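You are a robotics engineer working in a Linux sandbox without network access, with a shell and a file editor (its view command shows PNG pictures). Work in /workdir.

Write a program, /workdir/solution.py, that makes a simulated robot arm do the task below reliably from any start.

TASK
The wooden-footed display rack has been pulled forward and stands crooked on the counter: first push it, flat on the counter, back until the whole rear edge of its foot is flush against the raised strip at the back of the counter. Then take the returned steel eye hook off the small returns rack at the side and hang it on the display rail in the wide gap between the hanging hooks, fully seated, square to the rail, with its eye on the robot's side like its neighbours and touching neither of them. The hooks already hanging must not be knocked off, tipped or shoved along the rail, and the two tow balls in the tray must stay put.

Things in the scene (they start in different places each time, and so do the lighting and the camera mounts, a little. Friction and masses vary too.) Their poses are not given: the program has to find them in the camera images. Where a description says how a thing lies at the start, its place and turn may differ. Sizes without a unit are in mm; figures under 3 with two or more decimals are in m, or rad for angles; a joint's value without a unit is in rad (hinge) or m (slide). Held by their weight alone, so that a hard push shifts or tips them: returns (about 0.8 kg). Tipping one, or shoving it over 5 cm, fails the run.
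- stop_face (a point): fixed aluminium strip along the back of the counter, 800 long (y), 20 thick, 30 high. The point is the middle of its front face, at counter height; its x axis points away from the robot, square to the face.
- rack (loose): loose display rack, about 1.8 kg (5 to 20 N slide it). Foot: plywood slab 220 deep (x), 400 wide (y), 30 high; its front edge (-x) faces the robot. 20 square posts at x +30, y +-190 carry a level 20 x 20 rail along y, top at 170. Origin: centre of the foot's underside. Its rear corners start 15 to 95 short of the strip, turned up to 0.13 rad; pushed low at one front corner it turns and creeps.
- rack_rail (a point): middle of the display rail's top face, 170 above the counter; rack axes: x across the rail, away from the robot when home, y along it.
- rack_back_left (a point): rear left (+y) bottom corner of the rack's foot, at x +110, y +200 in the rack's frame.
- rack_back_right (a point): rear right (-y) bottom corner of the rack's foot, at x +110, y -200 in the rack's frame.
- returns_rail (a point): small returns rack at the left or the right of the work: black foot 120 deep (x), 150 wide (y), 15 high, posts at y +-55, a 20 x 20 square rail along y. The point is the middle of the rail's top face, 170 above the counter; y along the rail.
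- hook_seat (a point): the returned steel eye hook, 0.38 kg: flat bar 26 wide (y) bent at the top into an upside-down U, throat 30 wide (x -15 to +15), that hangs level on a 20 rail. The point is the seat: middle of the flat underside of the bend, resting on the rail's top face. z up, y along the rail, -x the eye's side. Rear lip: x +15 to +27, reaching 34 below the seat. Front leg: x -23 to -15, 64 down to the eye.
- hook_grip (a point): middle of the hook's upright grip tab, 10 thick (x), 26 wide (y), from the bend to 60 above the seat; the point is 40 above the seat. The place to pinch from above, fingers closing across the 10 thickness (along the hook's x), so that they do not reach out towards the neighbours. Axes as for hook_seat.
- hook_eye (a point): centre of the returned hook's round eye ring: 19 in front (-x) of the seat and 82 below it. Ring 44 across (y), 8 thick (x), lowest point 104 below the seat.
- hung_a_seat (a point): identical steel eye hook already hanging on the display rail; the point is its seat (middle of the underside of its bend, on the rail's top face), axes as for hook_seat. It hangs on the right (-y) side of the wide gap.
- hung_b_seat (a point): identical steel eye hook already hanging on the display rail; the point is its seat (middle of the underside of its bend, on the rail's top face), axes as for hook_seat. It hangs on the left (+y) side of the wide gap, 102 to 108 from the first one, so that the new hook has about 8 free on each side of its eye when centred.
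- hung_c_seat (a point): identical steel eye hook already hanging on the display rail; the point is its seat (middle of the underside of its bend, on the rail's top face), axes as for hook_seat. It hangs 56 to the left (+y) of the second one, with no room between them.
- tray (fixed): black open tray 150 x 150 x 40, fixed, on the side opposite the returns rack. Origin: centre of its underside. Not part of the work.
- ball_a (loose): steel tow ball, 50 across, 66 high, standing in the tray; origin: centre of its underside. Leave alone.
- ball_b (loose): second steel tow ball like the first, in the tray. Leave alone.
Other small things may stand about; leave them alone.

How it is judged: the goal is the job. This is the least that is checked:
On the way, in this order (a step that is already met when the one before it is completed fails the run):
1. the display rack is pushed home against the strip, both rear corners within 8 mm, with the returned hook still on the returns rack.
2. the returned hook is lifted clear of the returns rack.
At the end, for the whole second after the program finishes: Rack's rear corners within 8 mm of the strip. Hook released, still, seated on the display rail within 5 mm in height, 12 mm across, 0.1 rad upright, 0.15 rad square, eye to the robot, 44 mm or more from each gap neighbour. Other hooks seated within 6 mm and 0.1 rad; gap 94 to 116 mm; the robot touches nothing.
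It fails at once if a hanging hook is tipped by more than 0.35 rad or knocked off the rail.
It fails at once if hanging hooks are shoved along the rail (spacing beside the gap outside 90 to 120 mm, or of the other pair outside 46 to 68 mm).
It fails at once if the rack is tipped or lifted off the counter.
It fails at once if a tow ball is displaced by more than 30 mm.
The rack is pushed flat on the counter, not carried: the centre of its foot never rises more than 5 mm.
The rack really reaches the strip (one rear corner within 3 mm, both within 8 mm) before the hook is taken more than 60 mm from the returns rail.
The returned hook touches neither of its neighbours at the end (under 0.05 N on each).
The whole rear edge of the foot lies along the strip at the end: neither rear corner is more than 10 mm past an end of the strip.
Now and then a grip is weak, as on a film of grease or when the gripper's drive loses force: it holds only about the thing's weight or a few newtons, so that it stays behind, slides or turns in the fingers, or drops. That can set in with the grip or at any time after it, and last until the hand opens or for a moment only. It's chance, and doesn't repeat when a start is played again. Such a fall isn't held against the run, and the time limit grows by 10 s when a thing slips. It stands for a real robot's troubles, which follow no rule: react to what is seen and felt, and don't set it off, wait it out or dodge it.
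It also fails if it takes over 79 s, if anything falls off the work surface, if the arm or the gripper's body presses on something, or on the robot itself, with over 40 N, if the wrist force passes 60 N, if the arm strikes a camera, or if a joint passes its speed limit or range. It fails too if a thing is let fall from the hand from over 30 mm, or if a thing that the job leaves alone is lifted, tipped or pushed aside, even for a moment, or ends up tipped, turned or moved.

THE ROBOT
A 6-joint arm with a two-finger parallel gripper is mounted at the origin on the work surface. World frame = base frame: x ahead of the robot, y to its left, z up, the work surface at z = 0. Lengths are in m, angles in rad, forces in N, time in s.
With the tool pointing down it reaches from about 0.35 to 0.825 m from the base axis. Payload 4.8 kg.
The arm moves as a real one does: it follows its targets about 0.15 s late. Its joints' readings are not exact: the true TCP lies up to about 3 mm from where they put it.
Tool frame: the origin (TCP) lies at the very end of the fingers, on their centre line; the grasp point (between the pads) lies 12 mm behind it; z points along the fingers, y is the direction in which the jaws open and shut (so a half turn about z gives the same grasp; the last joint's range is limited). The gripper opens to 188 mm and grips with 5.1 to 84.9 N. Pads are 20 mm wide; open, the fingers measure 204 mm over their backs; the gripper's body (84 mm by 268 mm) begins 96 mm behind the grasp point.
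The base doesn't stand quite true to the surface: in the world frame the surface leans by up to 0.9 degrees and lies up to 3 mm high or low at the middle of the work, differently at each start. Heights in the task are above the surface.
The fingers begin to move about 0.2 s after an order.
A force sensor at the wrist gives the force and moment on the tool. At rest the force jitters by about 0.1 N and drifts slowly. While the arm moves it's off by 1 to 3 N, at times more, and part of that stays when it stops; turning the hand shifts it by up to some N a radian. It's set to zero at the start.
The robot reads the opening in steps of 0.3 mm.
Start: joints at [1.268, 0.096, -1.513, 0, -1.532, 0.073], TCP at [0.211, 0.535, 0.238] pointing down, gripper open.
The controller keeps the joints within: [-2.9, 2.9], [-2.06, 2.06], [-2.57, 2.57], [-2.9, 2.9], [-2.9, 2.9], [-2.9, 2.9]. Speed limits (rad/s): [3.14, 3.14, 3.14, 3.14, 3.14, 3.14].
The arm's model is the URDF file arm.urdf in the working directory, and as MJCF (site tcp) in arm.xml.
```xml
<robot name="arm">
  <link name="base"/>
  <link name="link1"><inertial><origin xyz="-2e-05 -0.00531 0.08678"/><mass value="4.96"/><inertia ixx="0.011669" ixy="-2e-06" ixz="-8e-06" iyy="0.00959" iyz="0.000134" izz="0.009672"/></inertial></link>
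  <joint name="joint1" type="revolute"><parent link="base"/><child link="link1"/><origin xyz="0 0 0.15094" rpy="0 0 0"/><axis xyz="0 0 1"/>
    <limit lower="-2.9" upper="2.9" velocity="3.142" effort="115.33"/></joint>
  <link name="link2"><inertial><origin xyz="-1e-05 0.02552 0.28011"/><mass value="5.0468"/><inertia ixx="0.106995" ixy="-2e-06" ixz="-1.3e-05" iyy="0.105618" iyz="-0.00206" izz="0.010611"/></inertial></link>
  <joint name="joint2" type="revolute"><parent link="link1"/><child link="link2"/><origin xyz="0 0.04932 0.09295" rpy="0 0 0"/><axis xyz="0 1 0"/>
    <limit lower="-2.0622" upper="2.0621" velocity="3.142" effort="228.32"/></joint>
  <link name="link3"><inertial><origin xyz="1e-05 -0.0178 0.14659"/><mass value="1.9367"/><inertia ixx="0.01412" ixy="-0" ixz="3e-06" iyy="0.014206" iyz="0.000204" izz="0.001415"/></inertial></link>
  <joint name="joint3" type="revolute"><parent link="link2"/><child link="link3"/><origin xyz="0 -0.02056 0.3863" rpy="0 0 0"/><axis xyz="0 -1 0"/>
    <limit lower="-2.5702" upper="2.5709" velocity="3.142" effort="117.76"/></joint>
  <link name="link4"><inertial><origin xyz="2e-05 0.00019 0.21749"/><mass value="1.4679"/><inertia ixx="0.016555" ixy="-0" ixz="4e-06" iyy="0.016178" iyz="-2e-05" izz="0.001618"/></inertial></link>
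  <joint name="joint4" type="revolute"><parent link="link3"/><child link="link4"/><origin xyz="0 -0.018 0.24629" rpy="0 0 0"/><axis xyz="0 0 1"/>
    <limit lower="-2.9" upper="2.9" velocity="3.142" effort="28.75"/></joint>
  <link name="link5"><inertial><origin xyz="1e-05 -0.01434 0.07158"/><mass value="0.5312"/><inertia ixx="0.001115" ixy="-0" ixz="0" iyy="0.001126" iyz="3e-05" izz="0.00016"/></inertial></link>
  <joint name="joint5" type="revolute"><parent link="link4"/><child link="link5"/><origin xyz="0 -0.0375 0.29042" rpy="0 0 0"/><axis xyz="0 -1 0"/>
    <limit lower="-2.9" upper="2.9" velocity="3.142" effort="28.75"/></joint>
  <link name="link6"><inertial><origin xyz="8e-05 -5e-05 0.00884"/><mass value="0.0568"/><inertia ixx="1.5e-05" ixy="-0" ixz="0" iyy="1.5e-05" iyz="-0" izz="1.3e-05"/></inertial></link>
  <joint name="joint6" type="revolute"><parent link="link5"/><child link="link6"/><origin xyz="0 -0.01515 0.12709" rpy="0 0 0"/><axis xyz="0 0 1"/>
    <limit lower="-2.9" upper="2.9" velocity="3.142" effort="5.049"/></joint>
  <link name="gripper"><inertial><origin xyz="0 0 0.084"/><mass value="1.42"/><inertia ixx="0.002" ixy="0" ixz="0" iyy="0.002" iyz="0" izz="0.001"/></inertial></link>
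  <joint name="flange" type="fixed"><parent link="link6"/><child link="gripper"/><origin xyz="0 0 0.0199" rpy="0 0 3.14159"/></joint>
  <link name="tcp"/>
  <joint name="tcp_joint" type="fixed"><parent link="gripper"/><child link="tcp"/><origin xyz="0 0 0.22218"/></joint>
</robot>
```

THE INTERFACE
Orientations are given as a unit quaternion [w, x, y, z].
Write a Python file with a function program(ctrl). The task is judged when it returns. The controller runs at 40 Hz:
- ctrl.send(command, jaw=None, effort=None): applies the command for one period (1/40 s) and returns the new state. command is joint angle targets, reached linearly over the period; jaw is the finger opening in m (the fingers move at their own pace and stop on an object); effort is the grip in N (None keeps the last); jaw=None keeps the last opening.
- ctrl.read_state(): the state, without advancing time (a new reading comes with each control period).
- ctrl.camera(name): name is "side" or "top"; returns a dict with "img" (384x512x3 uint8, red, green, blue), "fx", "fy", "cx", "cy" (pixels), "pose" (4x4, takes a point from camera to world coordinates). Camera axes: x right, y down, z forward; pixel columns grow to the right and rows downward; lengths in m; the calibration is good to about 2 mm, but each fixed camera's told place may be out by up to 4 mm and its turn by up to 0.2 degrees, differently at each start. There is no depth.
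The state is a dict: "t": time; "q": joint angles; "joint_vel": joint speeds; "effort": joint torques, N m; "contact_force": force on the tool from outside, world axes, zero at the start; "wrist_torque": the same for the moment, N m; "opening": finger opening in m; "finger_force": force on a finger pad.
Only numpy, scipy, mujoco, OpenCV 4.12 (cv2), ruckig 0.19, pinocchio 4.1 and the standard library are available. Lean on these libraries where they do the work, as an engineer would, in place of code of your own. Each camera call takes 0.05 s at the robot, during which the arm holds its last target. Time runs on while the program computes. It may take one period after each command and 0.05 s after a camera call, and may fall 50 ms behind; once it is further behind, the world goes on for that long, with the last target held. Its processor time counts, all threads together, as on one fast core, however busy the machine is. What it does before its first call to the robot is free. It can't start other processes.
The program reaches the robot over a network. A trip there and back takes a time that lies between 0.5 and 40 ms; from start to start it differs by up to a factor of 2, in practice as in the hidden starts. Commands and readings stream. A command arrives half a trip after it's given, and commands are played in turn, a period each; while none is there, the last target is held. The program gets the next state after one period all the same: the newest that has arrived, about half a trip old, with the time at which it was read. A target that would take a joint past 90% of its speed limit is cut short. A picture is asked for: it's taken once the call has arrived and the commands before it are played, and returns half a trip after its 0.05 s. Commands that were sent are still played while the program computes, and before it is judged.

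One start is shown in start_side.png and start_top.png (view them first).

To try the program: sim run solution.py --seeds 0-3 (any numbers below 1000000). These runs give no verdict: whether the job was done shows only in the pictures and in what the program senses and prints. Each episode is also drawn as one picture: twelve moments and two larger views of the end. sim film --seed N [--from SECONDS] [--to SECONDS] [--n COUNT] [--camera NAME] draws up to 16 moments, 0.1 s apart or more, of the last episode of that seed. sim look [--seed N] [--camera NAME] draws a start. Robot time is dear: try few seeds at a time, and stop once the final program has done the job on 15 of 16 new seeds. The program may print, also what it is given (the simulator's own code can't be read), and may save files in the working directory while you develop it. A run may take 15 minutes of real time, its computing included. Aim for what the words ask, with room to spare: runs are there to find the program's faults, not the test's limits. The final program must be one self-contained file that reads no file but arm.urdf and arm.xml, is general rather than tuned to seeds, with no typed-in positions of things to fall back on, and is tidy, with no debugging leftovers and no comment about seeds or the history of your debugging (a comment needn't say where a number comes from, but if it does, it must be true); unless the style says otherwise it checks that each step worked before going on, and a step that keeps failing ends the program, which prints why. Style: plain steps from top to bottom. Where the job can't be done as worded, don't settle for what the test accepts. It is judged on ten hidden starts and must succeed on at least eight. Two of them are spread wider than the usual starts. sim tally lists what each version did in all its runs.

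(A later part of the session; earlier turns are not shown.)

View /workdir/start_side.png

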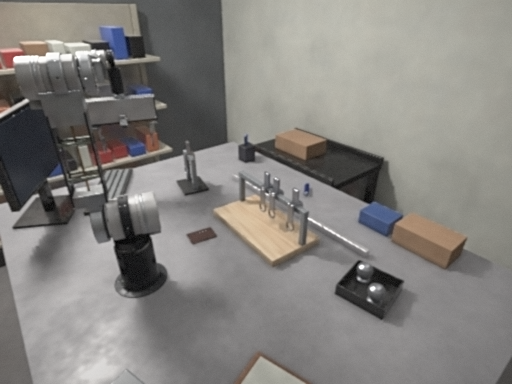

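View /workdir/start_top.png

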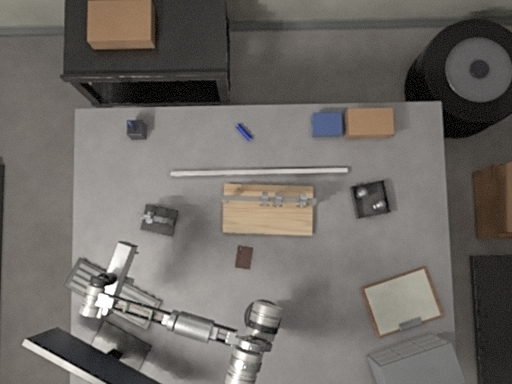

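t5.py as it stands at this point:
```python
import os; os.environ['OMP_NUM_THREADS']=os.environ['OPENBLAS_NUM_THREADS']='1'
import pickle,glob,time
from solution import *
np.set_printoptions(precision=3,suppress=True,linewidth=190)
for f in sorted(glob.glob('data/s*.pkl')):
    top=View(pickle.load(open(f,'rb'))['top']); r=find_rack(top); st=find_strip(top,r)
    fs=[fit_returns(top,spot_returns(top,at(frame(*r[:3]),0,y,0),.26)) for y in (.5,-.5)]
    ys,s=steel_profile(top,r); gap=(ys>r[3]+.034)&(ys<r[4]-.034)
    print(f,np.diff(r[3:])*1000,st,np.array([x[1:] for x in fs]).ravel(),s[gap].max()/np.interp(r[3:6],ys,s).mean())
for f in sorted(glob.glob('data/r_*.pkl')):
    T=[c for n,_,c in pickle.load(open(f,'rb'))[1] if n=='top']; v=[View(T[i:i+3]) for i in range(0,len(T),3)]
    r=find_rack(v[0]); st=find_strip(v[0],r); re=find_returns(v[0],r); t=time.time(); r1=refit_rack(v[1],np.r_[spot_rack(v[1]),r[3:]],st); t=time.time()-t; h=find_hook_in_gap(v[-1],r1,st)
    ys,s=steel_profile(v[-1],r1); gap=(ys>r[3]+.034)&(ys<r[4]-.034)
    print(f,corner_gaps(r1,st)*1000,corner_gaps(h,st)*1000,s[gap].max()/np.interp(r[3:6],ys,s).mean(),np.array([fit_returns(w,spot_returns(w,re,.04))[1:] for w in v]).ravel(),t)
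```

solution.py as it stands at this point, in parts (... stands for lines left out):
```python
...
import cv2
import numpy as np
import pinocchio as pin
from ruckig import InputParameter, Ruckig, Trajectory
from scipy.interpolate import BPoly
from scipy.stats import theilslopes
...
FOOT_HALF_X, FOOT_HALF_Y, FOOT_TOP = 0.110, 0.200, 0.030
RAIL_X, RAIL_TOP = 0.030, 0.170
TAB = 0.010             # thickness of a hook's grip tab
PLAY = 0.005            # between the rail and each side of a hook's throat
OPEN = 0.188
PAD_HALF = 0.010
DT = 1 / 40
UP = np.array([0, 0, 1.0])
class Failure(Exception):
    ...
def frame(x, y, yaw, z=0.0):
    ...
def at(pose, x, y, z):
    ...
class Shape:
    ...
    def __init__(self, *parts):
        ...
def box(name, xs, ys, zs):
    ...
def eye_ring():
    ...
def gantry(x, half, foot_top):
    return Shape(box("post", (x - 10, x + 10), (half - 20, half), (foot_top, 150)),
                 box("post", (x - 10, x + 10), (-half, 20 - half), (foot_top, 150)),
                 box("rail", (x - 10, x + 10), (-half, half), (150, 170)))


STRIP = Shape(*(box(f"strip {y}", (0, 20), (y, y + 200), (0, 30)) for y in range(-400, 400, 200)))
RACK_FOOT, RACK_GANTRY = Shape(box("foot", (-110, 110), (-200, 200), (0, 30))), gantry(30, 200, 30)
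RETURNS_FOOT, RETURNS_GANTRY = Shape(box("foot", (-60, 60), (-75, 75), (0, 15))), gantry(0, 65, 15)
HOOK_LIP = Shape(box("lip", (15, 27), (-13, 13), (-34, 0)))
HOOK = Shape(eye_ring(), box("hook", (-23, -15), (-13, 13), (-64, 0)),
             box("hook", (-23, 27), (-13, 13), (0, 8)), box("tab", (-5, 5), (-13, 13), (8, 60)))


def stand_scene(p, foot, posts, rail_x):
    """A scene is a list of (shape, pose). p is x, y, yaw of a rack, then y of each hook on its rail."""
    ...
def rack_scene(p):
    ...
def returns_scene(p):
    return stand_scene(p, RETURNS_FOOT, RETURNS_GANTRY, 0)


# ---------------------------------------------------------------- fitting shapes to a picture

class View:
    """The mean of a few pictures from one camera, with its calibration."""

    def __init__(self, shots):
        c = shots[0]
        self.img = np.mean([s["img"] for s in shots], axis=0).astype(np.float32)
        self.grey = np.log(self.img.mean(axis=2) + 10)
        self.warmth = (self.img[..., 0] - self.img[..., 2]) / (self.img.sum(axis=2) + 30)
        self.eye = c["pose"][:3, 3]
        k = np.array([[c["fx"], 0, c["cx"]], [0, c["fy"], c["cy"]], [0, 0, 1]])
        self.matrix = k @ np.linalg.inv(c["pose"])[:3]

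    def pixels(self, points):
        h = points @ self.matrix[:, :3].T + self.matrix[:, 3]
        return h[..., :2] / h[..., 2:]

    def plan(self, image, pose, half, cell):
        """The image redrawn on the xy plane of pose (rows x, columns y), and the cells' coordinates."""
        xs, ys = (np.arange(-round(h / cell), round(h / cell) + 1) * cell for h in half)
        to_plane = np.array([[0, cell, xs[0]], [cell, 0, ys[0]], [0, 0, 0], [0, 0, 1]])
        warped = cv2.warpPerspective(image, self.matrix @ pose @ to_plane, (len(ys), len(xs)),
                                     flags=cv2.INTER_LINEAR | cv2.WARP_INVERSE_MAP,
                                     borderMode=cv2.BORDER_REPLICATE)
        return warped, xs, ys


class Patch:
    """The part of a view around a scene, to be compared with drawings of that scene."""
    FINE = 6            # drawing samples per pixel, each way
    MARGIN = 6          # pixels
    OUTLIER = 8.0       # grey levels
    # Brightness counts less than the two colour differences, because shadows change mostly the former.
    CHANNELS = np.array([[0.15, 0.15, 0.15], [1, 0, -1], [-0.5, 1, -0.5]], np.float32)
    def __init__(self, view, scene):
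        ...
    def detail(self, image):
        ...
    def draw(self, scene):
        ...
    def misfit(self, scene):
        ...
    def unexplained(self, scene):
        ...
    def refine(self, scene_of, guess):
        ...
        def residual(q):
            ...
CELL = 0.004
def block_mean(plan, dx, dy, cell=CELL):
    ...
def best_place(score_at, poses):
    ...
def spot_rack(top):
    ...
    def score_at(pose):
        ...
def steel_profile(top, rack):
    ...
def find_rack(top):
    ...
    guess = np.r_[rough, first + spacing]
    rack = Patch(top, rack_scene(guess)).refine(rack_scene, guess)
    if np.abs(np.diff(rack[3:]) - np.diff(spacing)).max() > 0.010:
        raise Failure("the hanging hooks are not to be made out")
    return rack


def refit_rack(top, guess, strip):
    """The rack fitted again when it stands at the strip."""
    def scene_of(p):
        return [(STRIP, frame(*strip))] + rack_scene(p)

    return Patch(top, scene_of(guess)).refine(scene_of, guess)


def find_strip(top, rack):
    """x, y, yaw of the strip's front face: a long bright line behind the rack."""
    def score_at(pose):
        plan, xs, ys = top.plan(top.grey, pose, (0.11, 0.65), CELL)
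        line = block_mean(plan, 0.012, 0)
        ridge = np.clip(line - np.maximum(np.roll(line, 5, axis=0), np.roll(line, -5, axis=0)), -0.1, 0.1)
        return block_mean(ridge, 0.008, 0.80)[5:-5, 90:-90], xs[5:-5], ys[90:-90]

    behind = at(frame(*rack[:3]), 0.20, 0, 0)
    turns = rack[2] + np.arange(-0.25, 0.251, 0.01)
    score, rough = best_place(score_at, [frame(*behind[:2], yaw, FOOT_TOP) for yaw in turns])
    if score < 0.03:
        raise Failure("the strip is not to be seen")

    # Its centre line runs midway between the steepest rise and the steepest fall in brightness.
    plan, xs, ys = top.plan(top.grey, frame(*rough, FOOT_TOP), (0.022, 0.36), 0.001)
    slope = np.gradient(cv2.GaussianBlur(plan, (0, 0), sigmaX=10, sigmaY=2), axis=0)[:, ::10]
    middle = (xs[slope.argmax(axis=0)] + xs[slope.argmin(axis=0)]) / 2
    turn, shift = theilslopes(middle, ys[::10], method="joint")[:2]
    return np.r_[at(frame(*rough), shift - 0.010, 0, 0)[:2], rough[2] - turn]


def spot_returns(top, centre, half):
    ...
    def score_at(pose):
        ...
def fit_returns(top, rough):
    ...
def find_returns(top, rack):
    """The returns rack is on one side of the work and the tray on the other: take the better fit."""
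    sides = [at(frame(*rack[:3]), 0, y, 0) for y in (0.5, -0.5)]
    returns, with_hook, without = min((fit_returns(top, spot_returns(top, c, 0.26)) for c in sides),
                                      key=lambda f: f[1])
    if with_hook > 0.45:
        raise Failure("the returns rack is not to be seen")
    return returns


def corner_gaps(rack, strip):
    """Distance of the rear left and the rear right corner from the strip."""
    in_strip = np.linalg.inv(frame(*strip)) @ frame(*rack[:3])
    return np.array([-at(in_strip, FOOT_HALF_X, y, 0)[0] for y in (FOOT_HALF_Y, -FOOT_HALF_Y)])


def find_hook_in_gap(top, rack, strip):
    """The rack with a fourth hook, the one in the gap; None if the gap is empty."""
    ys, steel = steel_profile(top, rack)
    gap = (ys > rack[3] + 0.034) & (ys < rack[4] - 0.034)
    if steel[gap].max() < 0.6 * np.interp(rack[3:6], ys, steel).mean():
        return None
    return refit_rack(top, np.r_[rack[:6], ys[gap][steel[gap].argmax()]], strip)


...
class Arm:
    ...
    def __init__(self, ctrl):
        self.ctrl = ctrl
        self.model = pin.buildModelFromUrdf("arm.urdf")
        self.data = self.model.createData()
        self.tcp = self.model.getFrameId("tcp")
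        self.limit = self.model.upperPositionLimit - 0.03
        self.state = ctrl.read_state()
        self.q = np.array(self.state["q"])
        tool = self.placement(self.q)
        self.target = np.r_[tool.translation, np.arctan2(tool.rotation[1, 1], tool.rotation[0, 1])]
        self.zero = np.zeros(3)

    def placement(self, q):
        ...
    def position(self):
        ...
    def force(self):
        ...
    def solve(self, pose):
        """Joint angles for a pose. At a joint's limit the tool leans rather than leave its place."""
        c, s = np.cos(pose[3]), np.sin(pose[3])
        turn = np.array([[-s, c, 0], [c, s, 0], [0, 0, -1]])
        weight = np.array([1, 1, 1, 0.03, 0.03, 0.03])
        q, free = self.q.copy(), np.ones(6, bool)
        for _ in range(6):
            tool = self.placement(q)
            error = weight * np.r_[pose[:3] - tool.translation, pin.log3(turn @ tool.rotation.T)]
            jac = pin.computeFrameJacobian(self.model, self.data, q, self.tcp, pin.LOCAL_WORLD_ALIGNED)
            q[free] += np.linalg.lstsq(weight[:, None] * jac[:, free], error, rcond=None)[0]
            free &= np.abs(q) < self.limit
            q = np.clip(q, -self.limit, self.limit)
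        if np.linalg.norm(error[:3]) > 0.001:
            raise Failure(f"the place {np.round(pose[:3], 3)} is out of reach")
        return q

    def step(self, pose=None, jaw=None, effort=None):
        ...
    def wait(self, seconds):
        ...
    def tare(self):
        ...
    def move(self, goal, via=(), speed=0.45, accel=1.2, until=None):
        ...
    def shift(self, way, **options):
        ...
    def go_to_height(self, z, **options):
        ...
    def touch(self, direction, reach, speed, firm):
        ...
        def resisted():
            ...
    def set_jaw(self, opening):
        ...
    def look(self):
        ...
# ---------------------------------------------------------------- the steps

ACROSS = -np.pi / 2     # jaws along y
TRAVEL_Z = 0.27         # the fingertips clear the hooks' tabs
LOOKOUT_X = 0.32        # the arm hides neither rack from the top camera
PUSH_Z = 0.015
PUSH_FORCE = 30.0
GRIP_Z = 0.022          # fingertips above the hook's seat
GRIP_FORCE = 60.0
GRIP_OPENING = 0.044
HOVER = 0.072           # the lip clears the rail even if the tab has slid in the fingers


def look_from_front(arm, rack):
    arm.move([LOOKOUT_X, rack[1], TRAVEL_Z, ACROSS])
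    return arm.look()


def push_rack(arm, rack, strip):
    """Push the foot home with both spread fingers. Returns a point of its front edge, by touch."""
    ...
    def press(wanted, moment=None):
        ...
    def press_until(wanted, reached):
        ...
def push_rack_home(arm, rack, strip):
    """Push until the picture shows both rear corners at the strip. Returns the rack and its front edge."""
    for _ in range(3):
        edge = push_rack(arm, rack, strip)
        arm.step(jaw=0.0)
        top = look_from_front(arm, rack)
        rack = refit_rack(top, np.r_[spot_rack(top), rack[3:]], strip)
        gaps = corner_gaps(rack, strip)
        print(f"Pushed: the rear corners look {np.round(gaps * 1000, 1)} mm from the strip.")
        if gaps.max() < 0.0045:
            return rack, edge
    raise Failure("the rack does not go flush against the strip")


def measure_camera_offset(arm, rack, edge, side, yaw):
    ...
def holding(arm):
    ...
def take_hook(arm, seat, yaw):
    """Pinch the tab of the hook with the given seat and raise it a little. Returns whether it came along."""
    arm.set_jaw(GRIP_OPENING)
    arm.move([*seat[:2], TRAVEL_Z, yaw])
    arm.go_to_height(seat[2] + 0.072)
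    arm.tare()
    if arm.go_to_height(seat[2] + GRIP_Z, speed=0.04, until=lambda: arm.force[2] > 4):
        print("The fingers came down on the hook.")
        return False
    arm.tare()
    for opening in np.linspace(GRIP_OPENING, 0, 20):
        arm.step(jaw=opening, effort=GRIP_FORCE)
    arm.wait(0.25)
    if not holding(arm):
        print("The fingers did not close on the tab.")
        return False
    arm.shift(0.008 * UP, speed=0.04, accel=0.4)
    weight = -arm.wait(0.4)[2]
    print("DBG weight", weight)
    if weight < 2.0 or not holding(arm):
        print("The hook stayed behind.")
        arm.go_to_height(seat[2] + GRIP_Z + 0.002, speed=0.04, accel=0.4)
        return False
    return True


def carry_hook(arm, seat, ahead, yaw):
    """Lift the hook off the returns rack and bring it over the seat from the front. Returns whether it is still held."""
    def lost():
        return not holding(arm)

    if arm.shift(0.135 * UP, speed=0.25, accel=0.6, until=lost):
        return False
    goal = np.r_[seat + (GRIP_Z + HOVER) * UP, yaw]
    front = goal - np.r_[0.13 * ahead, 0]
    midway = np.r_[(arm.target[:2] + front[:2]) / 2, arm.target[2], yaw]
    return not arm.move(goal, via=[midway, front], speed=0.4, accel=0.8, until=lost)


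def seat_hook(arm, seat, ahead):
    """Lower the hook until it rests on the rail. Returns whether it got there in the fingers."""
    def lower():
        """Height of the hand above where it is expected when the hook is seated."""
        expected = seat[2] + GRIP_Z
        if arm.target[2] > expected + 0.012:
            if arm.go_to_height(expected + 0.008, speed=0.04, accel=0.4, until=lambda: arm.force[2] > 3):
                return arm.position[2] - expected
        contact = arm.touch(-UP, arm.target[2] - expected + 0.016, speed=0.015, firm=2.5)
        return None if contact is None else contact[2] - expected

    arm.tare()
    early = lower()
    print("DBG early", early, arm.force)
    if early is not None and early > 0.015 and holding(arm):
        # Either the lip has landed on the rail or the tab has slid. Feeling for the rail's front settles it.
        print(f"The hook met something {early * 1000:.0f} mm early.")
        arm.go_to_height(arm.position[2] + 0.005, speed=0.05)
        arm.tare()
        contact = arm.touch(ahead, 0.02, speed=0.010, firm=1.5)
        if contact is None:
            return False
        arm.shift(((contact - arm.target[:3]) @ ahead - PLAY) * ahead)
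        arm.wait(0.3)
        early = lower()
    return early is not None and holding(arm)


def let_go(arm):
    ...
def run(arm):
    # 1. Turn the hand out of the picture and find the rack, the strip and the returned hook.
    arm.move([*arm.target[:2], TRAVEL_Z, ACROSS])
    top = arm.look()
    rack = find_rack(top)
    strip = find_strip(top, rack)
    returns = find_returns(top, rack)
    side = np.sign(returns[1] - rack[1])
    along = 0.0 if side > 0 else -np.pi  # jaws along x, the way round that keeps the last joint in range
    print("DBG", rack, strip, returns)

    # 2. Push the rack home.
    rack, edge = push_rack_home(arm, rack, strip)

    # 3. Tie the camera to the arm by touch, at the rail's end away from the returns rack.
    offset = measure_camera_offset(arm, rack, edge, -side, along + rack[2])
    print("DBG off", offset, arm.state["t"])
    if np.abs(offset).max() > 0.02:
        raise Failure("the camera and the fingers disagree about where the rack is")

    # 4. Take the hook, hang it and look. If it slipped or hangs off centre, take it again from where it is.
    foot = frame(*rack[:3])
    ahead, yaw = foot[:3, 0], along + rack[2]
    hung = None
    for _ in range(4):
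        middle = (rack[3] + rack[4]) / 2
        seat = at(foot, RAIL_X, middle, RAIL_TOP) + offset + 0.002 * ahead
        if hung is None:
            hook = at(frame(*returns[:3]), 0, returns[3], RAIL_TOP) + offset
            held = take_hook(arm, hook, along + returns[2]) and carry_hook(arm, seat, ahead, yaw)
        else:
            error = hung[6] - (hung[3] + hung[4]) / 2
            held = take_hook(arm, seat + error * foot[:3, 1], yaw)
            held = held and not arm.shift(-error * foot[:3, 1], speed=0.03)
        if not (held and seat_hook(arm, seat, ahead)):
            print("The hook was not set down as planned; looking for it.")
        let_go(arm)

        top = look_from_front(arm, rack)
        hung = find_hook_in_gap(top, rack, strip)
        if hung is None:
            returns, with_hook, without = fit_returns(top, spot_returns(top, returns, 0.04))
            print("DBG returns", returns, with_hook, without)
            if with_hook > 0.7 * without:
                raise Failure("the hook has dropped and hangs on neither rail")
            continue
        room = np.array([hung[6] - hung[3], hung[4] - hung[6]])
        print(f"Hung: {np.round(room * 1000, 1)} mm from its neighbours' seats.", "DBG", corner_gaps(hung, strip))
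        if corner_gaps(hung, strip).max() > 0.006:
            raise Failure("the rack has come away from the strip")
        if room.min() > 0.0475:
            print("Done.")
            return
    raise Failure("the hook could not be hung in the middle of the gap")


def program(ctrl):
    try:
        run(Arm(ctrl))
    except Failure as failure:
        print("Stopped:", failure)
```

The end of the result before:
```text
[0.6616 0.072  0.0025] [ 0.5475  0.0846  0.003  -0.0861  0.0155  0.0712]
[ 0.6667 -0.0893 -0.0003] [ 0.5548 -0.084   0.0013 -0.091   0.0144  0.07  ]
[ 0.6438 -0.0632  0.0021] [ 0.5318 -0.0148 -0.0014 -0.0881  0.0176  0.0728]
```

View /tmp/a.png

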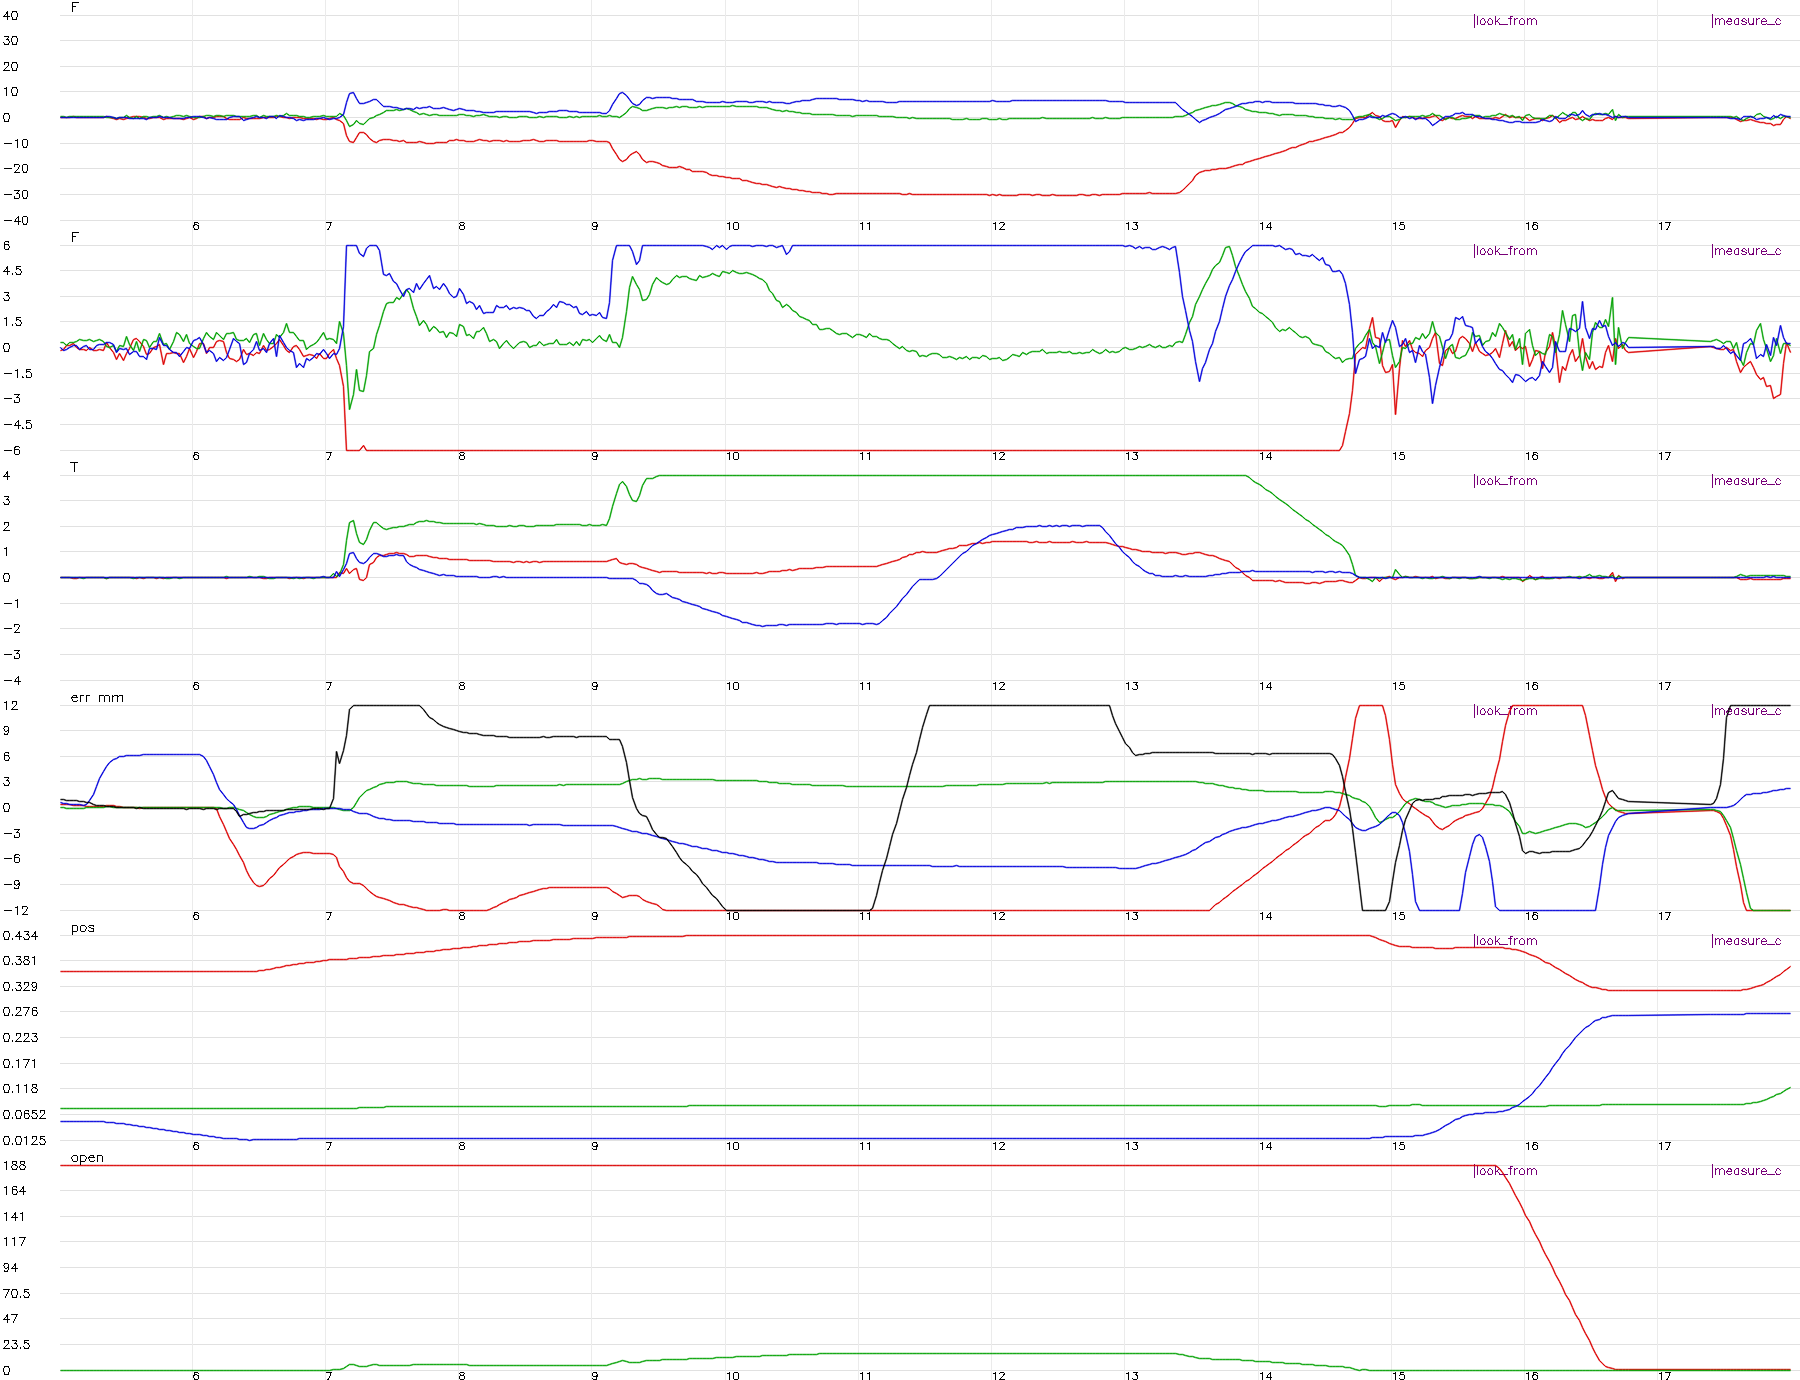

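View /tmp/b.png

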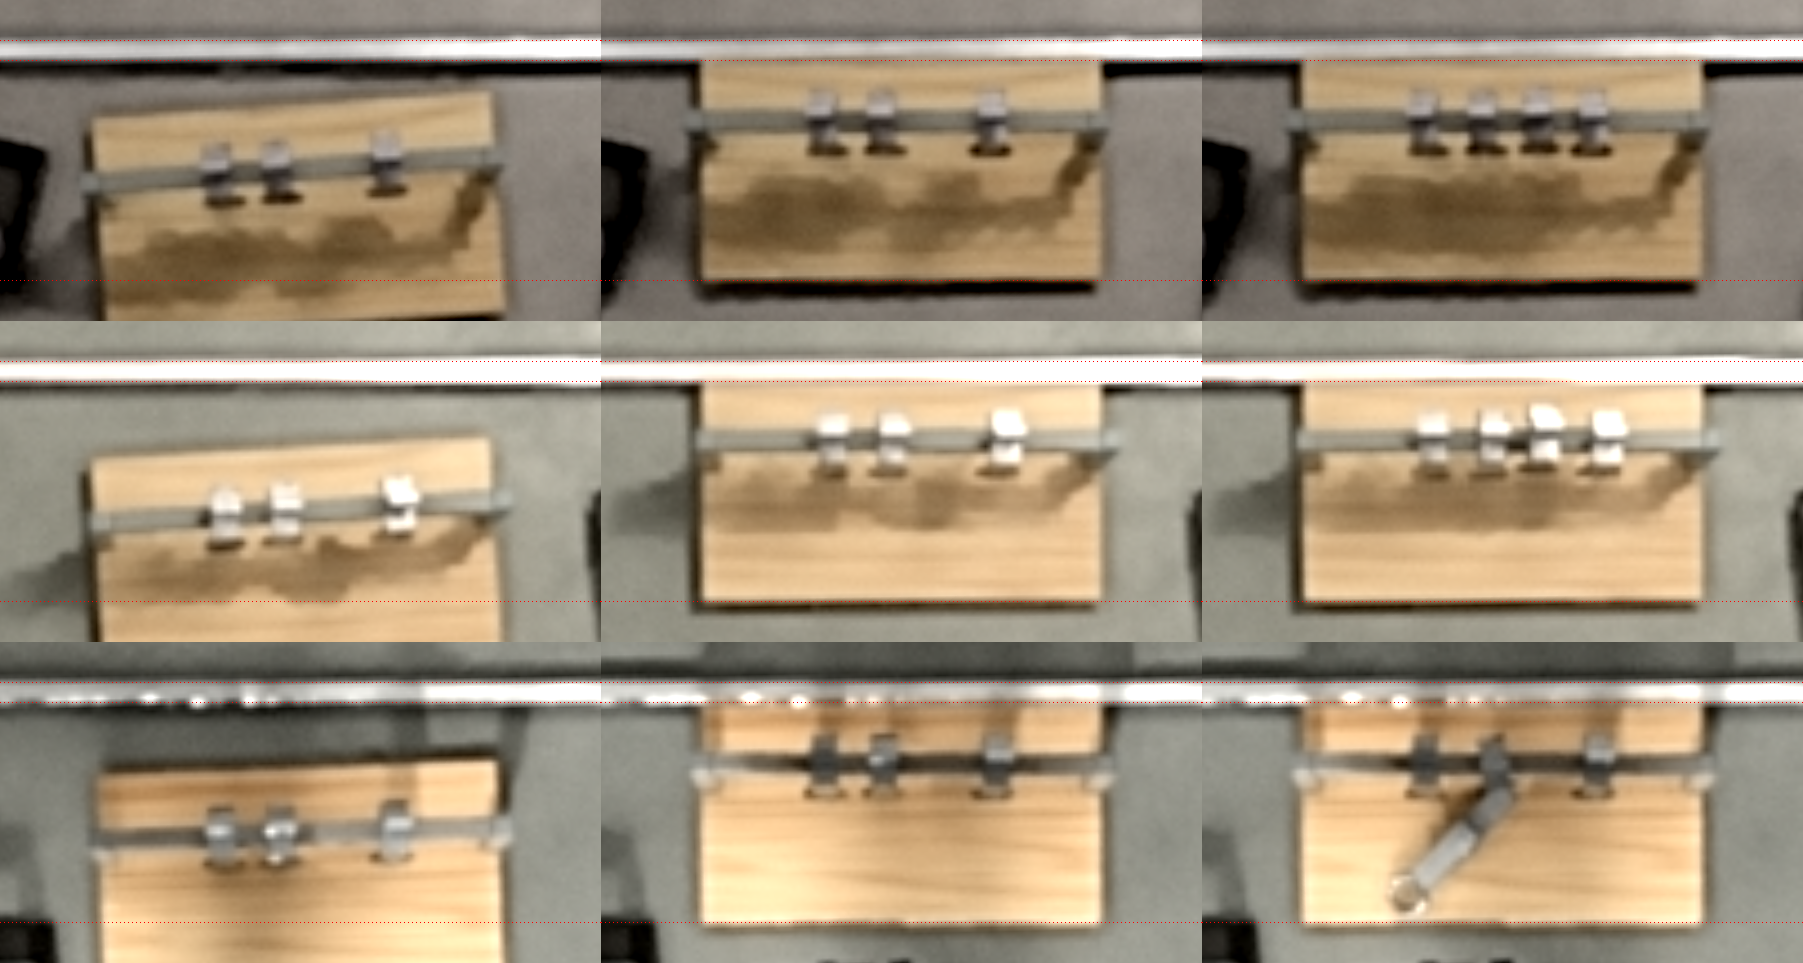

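```bash
cd /workdir; cat > t7.py <<'E'
import os; os.environ['OMP_NUM_THREADS']=os.environ['OPENBLAS_NUM_THREADS']='1'
import pickle,glob,numpy as np
from multiprocessing import Pool
np.set_printoptions(precision=1,suppress=True,linewidth=200)
src=open('solution.py').read()
runs=[pickle.load(open(f,'rb')) for f in sorted(glob.glob('data/r_*.pkl'))]
def test(a):
    name,subs=a; s=src
    for a,b in subs: assert a in s,a; s=s.replace(a,b)
    G={}; exec(s,G); out=[]
    for L,sh in runs:
        T=[c for n,_,c in sh if n=='top']; v=[G['View'](T[i:i+3]) for i in range(0,len(T),3)]
        r=G['find_rack'](v[0]); st=G['find_strip'](v[0],r)
        r1=G['refit_rack'](v[1],np.r_[G['spot_rack'](v[1]),r[3:]],st)
        out.append(1000*np.r_[G['corner_gaps'](r1,st),r1[3:]-r[3:]])
    o=np.array(out); return '%s mean %s std %s\n   %s'%(name,o.mean(0),o.std(0),o[:,:2].mean(1))
F='Shape(box("foot", (-110, 110), (-200, 200), (0, 30)))'
one=(F,'Shape([("foot",)+f[1:] for f in box("foot", (-110, 110), (-200, 200), (0, 30))])')
top=(F,'Shape(box("foot", (-110, 110), (-200, 200), (0, 30))[-1:])')
rail=('box("rail", (x - 10, x + 10), (-half, half), (150, 170)))','[("rail",)+f[1:] for f in box("rail", (x - 10, x + 10), (-half, half), (150, 170))])')
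lum=('[0.15, 0.15, 0.15]','[0.05, 0.05, 0.05]')
with Pool(4) as p:
    for r in p.map(test,[('base',[]),('one',[one]),('top',[top]),('one rail',[one,rail]),('top rail',[top,rail]),('lum',[lum]),('one rail lum',[one,rail,lum]),('top rail lum',[top,rail,lum])]): print(r)
E
python t7.py
```

```text
base mean [ 0.5  0.7 -0.1 -0.1  0.1] std [1.5 1.3 0.7 0.7 0.6]
   [ 4.1  0.7 -0.   1.1 -1.5 -0.9  1.9  1.8  0.1 -1.4  0.6  1.9 -0.  -0.8  1.7 -0.2  0.6  0.8  1.2]
one mean [-1.  -1.  -0.2 -0.2 -0. ] std [1.1 1.1 0.6 0.7 0.5]
   [ 0.6 -0.6 -1.9 -0.4 -1.6 -1.5 -0.9 -1.5 -1.9 -1.9 -1.3  0.5 -1.9 -1.1  0.6 -1.7 -1.5 -0.9 -0.1]
top mean [-0.   0.1 -0.2 -0.2 -0. ] std [0.8 0.7 0.5 0.6 0.6]
   [ 0.7  0.6 -0.6  0.5 -0.4 -0.4 -0.8  0.4 -0.3 -0.3 -0.2  1.4 -0.3 -0.2  1.   0.  -1.   0.1  0.9]
one rail mean [-1.  -0.9 -0.3 -0.2 -0. ] std [1.1 0.8 0.5 0.7 0.5]
   [ 0.4 -0.6 -1.7 -0.2 -2.  -1.7 -0.8  0.3 -1.8 -2.1 -1.2 -0.1 -2.  -1.4  0.5 -1.6 -1.4 -0.7 -0.6]
top rail mean [-0.2 -0.1 -0.3 -0.3  0. ] std [0.8 0.6 0.5 0.7 0.5]
   [ 0.4  0.1 -0.6  0.6 -0.9 -0.7 -0.6  0.6 -0.3 -0.5 -0.4  0.9 -0.5 -0.6  0.9 -0.2 -1.   0.1  0.4]
lum mean [-0.1  0.2 -0.2 -0.2 -0. ] std [1.  0.8 0.5 0.7 0.5]
   [ 1.7  0.2 -0.3  1.  -1.5 -0.6  0.5  0.8 -0.5 -1.1  0.1  1.4 -0.9 -0.8  0.7 -0.2 -0.2  0.2  0.5]
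one rail lum mean [-0.9 -0.5 -0.1 -0.3 -0.1] std [0.7 0.7 0.5 0.7 0.5]
   [-0.3 -0.7 -0.8  0.2 -1.9 -1.3 -1.  -0.5 -1.  -1.6 -0.2  0.6 -1.6 -0.9  0.  -0.8 -1.  -0.2 -0.1]
top rail lum mean [-0.2  0.1 -0.2 -0.2 -0.1] std [0.6 0.7 0.5 0.6 0.5]
   [ 0.1  0.3 -0.   0.9 -1.2 -0.6 -0.4  0.1 -0.4 -0.6  0.1  1.1 -0.6 -0.6  0.6 -0.  -0.2  0.1  0.5]
```

```bash
cd /workdir; python - <<'E'
s=open('solution.py').read()
def R(a,b):
    global s
    assert s.count(a)==1,a; s=s.replace(a,b)
R('''RACK_FOOT, RACK_GANTRY = Shape(box("foot", (-110, 110), (-200, 200), (0, 30))), gantry(30, 200, 30)
RETURNS_FOOT, RETURNS_GANTRY = Shape(box("foot", (-60, 60), (-75, 75), (0, 15))), gantry(0, 65, 15)
''','''# Of the feet only the top is drawn: from above, their thin sides cannot be told from shadows.
RACK_FOOT, RACK_GANTRY = Shape(box("foot", (-110, 110), (-200, 200), (0, 30))[-1:]), gantry(30, 200, 30)
RETURNS_FOOT, RETURNS_GANTRY = Shape(box("foot", (-60, 60), (-75, 75), (0, 15))[-1:]), gantry(0, 65, 15)
''')
R('''        self.limit = self.model.upperPositionLimit - 0.03
''','''        self.low, self.high = self.model.lowerPositionLimit + 0.03, self.model.upperPositionLimit - 0.03
        self.high[2] = -0.35  # the elbow is never stretched straight
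''')
R('''            free &= np.abs(q) < self.limit
            q = np.clip(q, -self.limit, self.limit)
''','''            free &= (self.low < q) & (q < self.high)
            q = np.clip(q, self.low, self.high)
''')
R("GRIP_Z = 0.022 ","GRIP_Z = 0.026 ")
R("gaps.max() < 0.0045","gaps.max() < 0.004")
R('''    returns, with_hook, without = min((fit_returns(top, spot_returns(top, c, 0.26)) for c in sides),
                                      key=lambda f: f[1])
    if with_hook > 0.45:''','''    returns, unexplained, _ = min((fit_returns(top, spot_returns(top, c, 0.26)) for c in sides), key=lambda f: f[1])
    if unexplained > 0.45:''')
R('''def corner_gaps(''','''def find_hook_on_returns(top, returns):
    """The returns rack and its hook seen afresh; None if its rail is empty."""
    returns, with_hook, without = fit_returns(top, spot_returns(top, returns, 0.04))
    return returns if with_hook < 0.75 * without else None


def corner_gaps(''')
R('''    print("DBG weight", weight)
''','')
R('''    """Lift the hook off the returns rack and bring it over the seat from the front. Returns whether it is still held."""''','''    """Lift the hook clear and bring it over the seat from the front. Returns whether it is still held."""''')
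a=s.index("def seat_hook"); b=s.index("def program")
s=s[:a]+'''def lower_hook(arm, seat):
    """Lower the hand until the hook meets something. Returns how much too early that was, or None."""
    expected = seat[2] + GRIP_Z
    if arm.target[2] > expected + 0.015:
        if arm.go_to_height(expected + 0.010, speed=0.04, accel=0.4, until=lambda: arm.force[2] > 3):
            return arm.position[2] - expected
    contact = arm.touch(-UP, arm.target[2] - expected + 0.020, speed=0.015, firm=2.5)
    return None if contact is None else contact[2] - expected


def seat_hook(arm, seat, ahead):
    """Set the hook down on the rail. Returns whether it got there in the fingers."""
    arm.tare()
    early = lower_hook(arm, seat)
    if early is not None and early > 0.015 and holding(arm):
        # The lip has landed on the rail or the tab has slid. Either way, feel for the rail's front and try again.
        print(f"The hook met something {early * 1000:.0f} mm early.")
        arm.go_to_height(arm.position[2] + 0.005, speed=0.05)
        arm.tare()
        contact = arm.touch(ahead, 0.02, speed=0.010, firm=1.5)
        centred = seat if contact is None else contact - PLAY * ahead
        arm.shift((centred - arm.target[:3]) @ ahead * ahead)
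        arm.wait(0.3)
        early = lower_hook(arm, seat)
    return early is not None and holding(arm)


def let_go(arm):
    arm.set_jaw(GRIP_OPENING)
    arm.go_to_height(max(TRAVEL_Z, arm.target[2]), speed=0.25)


def run(arm):
    # 1. Turn the hand out of the picture and find the rack, the strip and the returned hook.
    arm.move([*arm.target[:2], TRAVEL_Z, ACROSS])
    top = arm.look()
    rack = find_rack(top)
    strip = find_strip(top, rack)
    returns = find_returns(top, rack)
    side = np.sign(returns[1] - rack[1])
    along = 0.0 if side > 0 else -np.pi  # jaws along x, the way round that keeps the last joint in range

    # 2. Push the rack home.
    rack, edge = push_rack_home(arm, rack, strip)
    foot = frame(*rack[:3])
    ahead, left, yaw = foot[:3, 0], foot[:3, 1], along + rack[2]

    # 3. Tie the camera to the arm by touch, at the rail's end away from the returns rack.
    offset = measure_camera_offset(arm, rack, edge, -side, yaw)
    if np.abs(offset).max() > 0.02:
        raise Failure("the camera and the fingers disagree about where the rack is")

    # 4. Take the hook, hang it and look. If it slipped or hangs off centre, take it again from where it is.
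    # The seat aimed at is 2 mm back, which gives the lip more room than the leg.
    seat = at(foot, RAIL_X + 0.002, (rack[3] + rack[4]) / 2, RAIL_TOP) + offset
    hung = None
    for _ in range(4):
        if hung is None:
            hook = at(frame(*returns[:3]), 0, returns[3], RAIL_TOP) + offset
            held = take_hook(arm, hook, along + returns[2]) and carry_hook(arm, seat, ahead, yaw)
        else:
            error = (hung[6] - (hung[3] + hung[4]) / 2) * left
            held = take_hook(arm, seat + error, yaw)
            if held:
                arm.shift(-error, speed=0.03)
        set_down = held and seat_hook(arm, seat, ahead)
        if not set_down:
            print("The hook was not set down by the fingers; looking for it.")
        let_go(arm)

        top = look_from_front(arm, rack)
        hung = find_hook_in_gap(top, rack, strip)
        if hung is None:
            returns = find_hook_on_returns(top, returns)
            if returns is None:
                raise Failure("the hook has dropped and hangs on neither rail")
            continue
        if corner_gaps(hung, strip).max() > 0.006:
            raise Failure("the rack has come away from the strip")
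        room = np.array([hung[6] - hung[3], hung[4] - hung[6]])
        print(f"Hung: {np.round(room * 1000, 1)} mm from its neighbours' seats.")
        if set_down and room.min() > ENOUGH_ROOM:
            print("Done.")
            return
        if arm.state["t"] > LAST_REGRIP:
            raise Failure("the hook hangs in the gap, but there is no time left to straighten it")
    raise Failure("the hook could not be hung in the middle of the gap")


'''+s[b:]
R('''HOVER = 0.072           # the lip clears the rail even if the tab has slid in the fingers
''','''HOVER = 0.072           # the lip clears the rail even if the tab has slid in the fingers
ENOUGH_ROOM = 0.0475    # from seat to seat; the eyes touch at 0.044
LAST_REGRIP = 64.0      # s; a later one might not end within the time allowed
''')
open('solution.py','w').write(s)
E
grep -n DBG solution.py; python t5.py 2>&1 | cut -c1-170 | head -34
cat > t8.py <<'E'
import pickle,glob
from solution import *
np.set_printoptions(precision=3,suppress=True,linewidth=190)
for f in sorted(glob.glob('data/r_*.pkl')):
    T=[c for n,_,c in pickle.load(open(f,'rb'))[1] if n=='top']; v=[View(T[i:i+3]) for i in range(0,len(T),3)]
    r=find_rack(v[0]); st=find_strip(v[0],r); r1=refit_rack(v[1],np.r_[spot_rack(v[1]),r[3:]],st); h=find_hook_in_gap(v[-1],r1,st)
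    if h is None: continue
    def sc(p):
        s=rack_scene(h[:6]); T=frame(*h[:3])@frame(RAIL_X+p[0],p[1],p[2]*4,RAIL_TOP); return s[:1]+[(HOOK_LIP,T)]+s[1:]+[(HOOK,T)]
    p=Patch(v[-1],sc([0,h[6],0])).refine(sc,[0,h[6],0]); print(f,'x %.1f yaw %.3f'%(p[0]*1e3,p[2]*4),'neighbours moved',(h[3:6]-r[3:])*1e3)
E
python t8.py
```

```text
data/s0.pkl [101.54   55.273] [ 0.706 -0.036 -0.005] [0.142 0.48  0.731 0.796] 0.006950810919515947
data/s1.pkl [104.824  54.99 ] [0.675 0.122 0.003] [0.751 0.881 0.231 0.52 ] 0.06824433041140664
data/s10.pkl [104.748  55.72 ] [ 0.714 -0.014 -0.001] [0.162 0.523 0.849 0.95 ] 0.11132129171766028
data/s11.pkl [104.596  55.164] [0.649 0.094 0.002] [0.095 0.422 0.652 0.855] 0.04572919527683859
data/s12.pkl [106.921  55.08 ] [ 0.708 -0.08   0.001] [0.822 0.849 0.134 0.466] 0.06563770318629175
data/s13.pkl [102.149  55.649] [0.662 0.072 0.003] [0.71  0.763 0.18  0.488] 0.05820360450499254
data/s14.pkl [106.63   54.934] [ 0.667 -0.089 -0.   ] [0.121 0.642 0.765 0.905] 0.06969239949244908
data/s2.pkl [104.492  55.57 ] [ 0.701 -0.022  0.   ] [0.16  0.451 0.699 0.816] 0.05250091430257478
data/s4.pkl [102.025  55.945] [ 0.634 -0.075 -0.001] [0.824 0.895 0.169 0.472] 0.04234603731130863
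data/s5.pkl [106.846  55.447] [0.684 0.08  0.003] [0.143 0.395 0.681 0.871] 0.04632056360145949
data/s6.pkl [102.907  57.013] [0.622 0.104 0.001] [0.217 0.457 0.662 0.82 ] -0.03058837334181185
data/s7.pkl [103.617  56.514] [ 0.723 -0.063 -0.   ] [0.682 0.845 0.152 0.417] 0.1357234535001318
data/s8.pkl [103.637  55.764] [0.722 0.019 0.   ] [0.812 0.806 0.15  0.517] -0.16563337543321577
data/s9.pkl [103.157  55.852] [ 0.688 -0.041 -0.005] [0.139 0.45  0.681 0.739] 0.02472514194228628
data/r_04146.pkl [0.07 1.23] [-0.153 -0.837] 0.9258859637003793 [0.181 0.49  0.182 0.492 0.161 0.165] 0.38806915283203125
data/r_12536.pkl [ 1.115 -0.004] [ 0.99  -0.098] 1.009447990727928 [0.137 0.485 0.151 0.485 0.164 0.14 ] 0.4202265739440918
data/r_21705.pkl [-0.887 -0.4  ] [-1.111 -0.613] 0.9901486729662136 [0.178 0.656 0.192 0.665 0.222 0.21 ] 0.405742883682251
data/r_30197.pkl [0.783 0.254] [0.967 0.206] 0.9201695244575383 [0.168 0.529 0.157 0.52  0.159 0.521 0.168 0.152] 0.39890170097351074
data/r_37649.pkl [-1.06   0.242] [-1.341 -0.41 ] 1.030981674069275 [0.224 0.52  0.19  0.496 0.164 0.128] 0.3879354000091553
data/r_44379.pkl [-0.57  -0.317] [-0.992 -0.99 ] 1.0825834388853934 [0.141 0.514 0.172 0.407 0.182 0.165] 0.39253950119018555
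data/r_48386.pkl [-0.851 -0.708] [-1.44 -1.08] 1.067094595095663 [0.122 0.647 0.126 0.649 0.186 0.164] 0.4036266803741455
data/r_48550.pkl [ 1.264 -0.495] [ 1.327 -0.247] 1.136718890938613 [0.159 0.456 0.16  0.454 0.204 0.173] 0.42493534088134766
data/r_51785.pkl [-0.212 -0.369] [-0.507 -0.335] 1.0657555392969753 [0.223 0.631 0.223 0.633 0.266 0.249] 0.41378140449523926
data/r_62774.pkl [-0.381 -0.185] [-0.593 -0.315] 0.9515840242968306 [0.163 0.371 0.16  0.369 0.166 0.121] 0.41630125045776367
data/r_62830.pkl [-0.491  0.007] [-0.565 -0.117] 1.0485353585187331 [0.147 0.544 0.15  0.532 0.19  0.15  0.188 0.149] 0.4214329719543457
Traceback (most recent call last):
  File "/workdir/t5.py", line 14, in <module>
    print(f,corner_gaps(r1,st)*1000,corner_gaps(h,st)*1000,s[gap].max()/np.interp(r[3:6],ys,s).mean(),np.array([fit_returns(w,spot_returns(w,re,.04))[1:] for w in v]).rav
                                    ~~~~~~~~~~~^^^^^^
  File "/workdir/solution.py", line 323, in corner_gaps
    in_strip = np.linalg.inv(frame(*strip)) @ frame(*rack[:3])
                                                     ~~~~^^^^
TypeError: 'NoneType' object is not subscriptable
data/r_04146.pkl x 1.3 yaw 0.055 neighbours moved [0.308 0.741 0.257]
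data/r_12536.pkl x 1.1 yaw -0.038 neighbours moved [ 0.79  -0.005  0.198]
data/r_21705.pkl x 0.1 yaw 0.011 neighbours moved [-1.09  -0.085 -0.485]
data/r_30197.pkl x -0.8 yaw -0.060 neighbours moved [ 0.31  -0.742  1.192]
data/r_37649.pkl x 1.7 yaw 0.032 neighbours moved [0.034 1.159 1.552]
data/r_44379.pkl x 0.9 yaw 0.011 neighbours moved [-0.036  0.451  0.352]
data/r_48386.pkl x 3.9 yaw 0.031 neighbours moved [ 0.494 -0.857  0.311]
data/r_48550.pkl x -0.2 yaw -0.021 neighbours moved [-0.376  0.198 -0.344]
data/r_51785.pkl x 0.7 yaw -0.064 neighbours moved [-0.383 -0.76  -0.105]
data/r_62774.pkl x -0.1 yaw -0.011 neighbours moved [-0.258  0.315 -1.031]
data/r_62830.pkl x 1.5 yaw 0.009 neighbours moved [ 0.372 -0.368 -0.042]
data/r_65615.pkl x 1.2 yaw 0.034 neighbours moved [ 0.996 -0.338 -0.835]
data/r_67228.pkl x -0.6 yaw 0.024 neighbours moved [-0.176 -0.076  1.847]
data/r_71619.pkl x 0.9 yaw 0.013 neighbours moved [ 0.494  1.138 -0.278]
data/r_83785.pkl x 0.4 yaw -0.007 neighbours moved [-0.91  -0.212 -0.729]
data/r_86896.pkl x 0.7 yaw 0.003 neighbours moved [1.144 0.04  0.675]
data/r_93331.pkl x 1.5 yaw 0.029 neighbours moved [-0.431  0.298  0.529]
data/r_94133.pkl x 0.6 yaw -0.000 neighbours moved [-0.988 -0.879 -0.806]
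```

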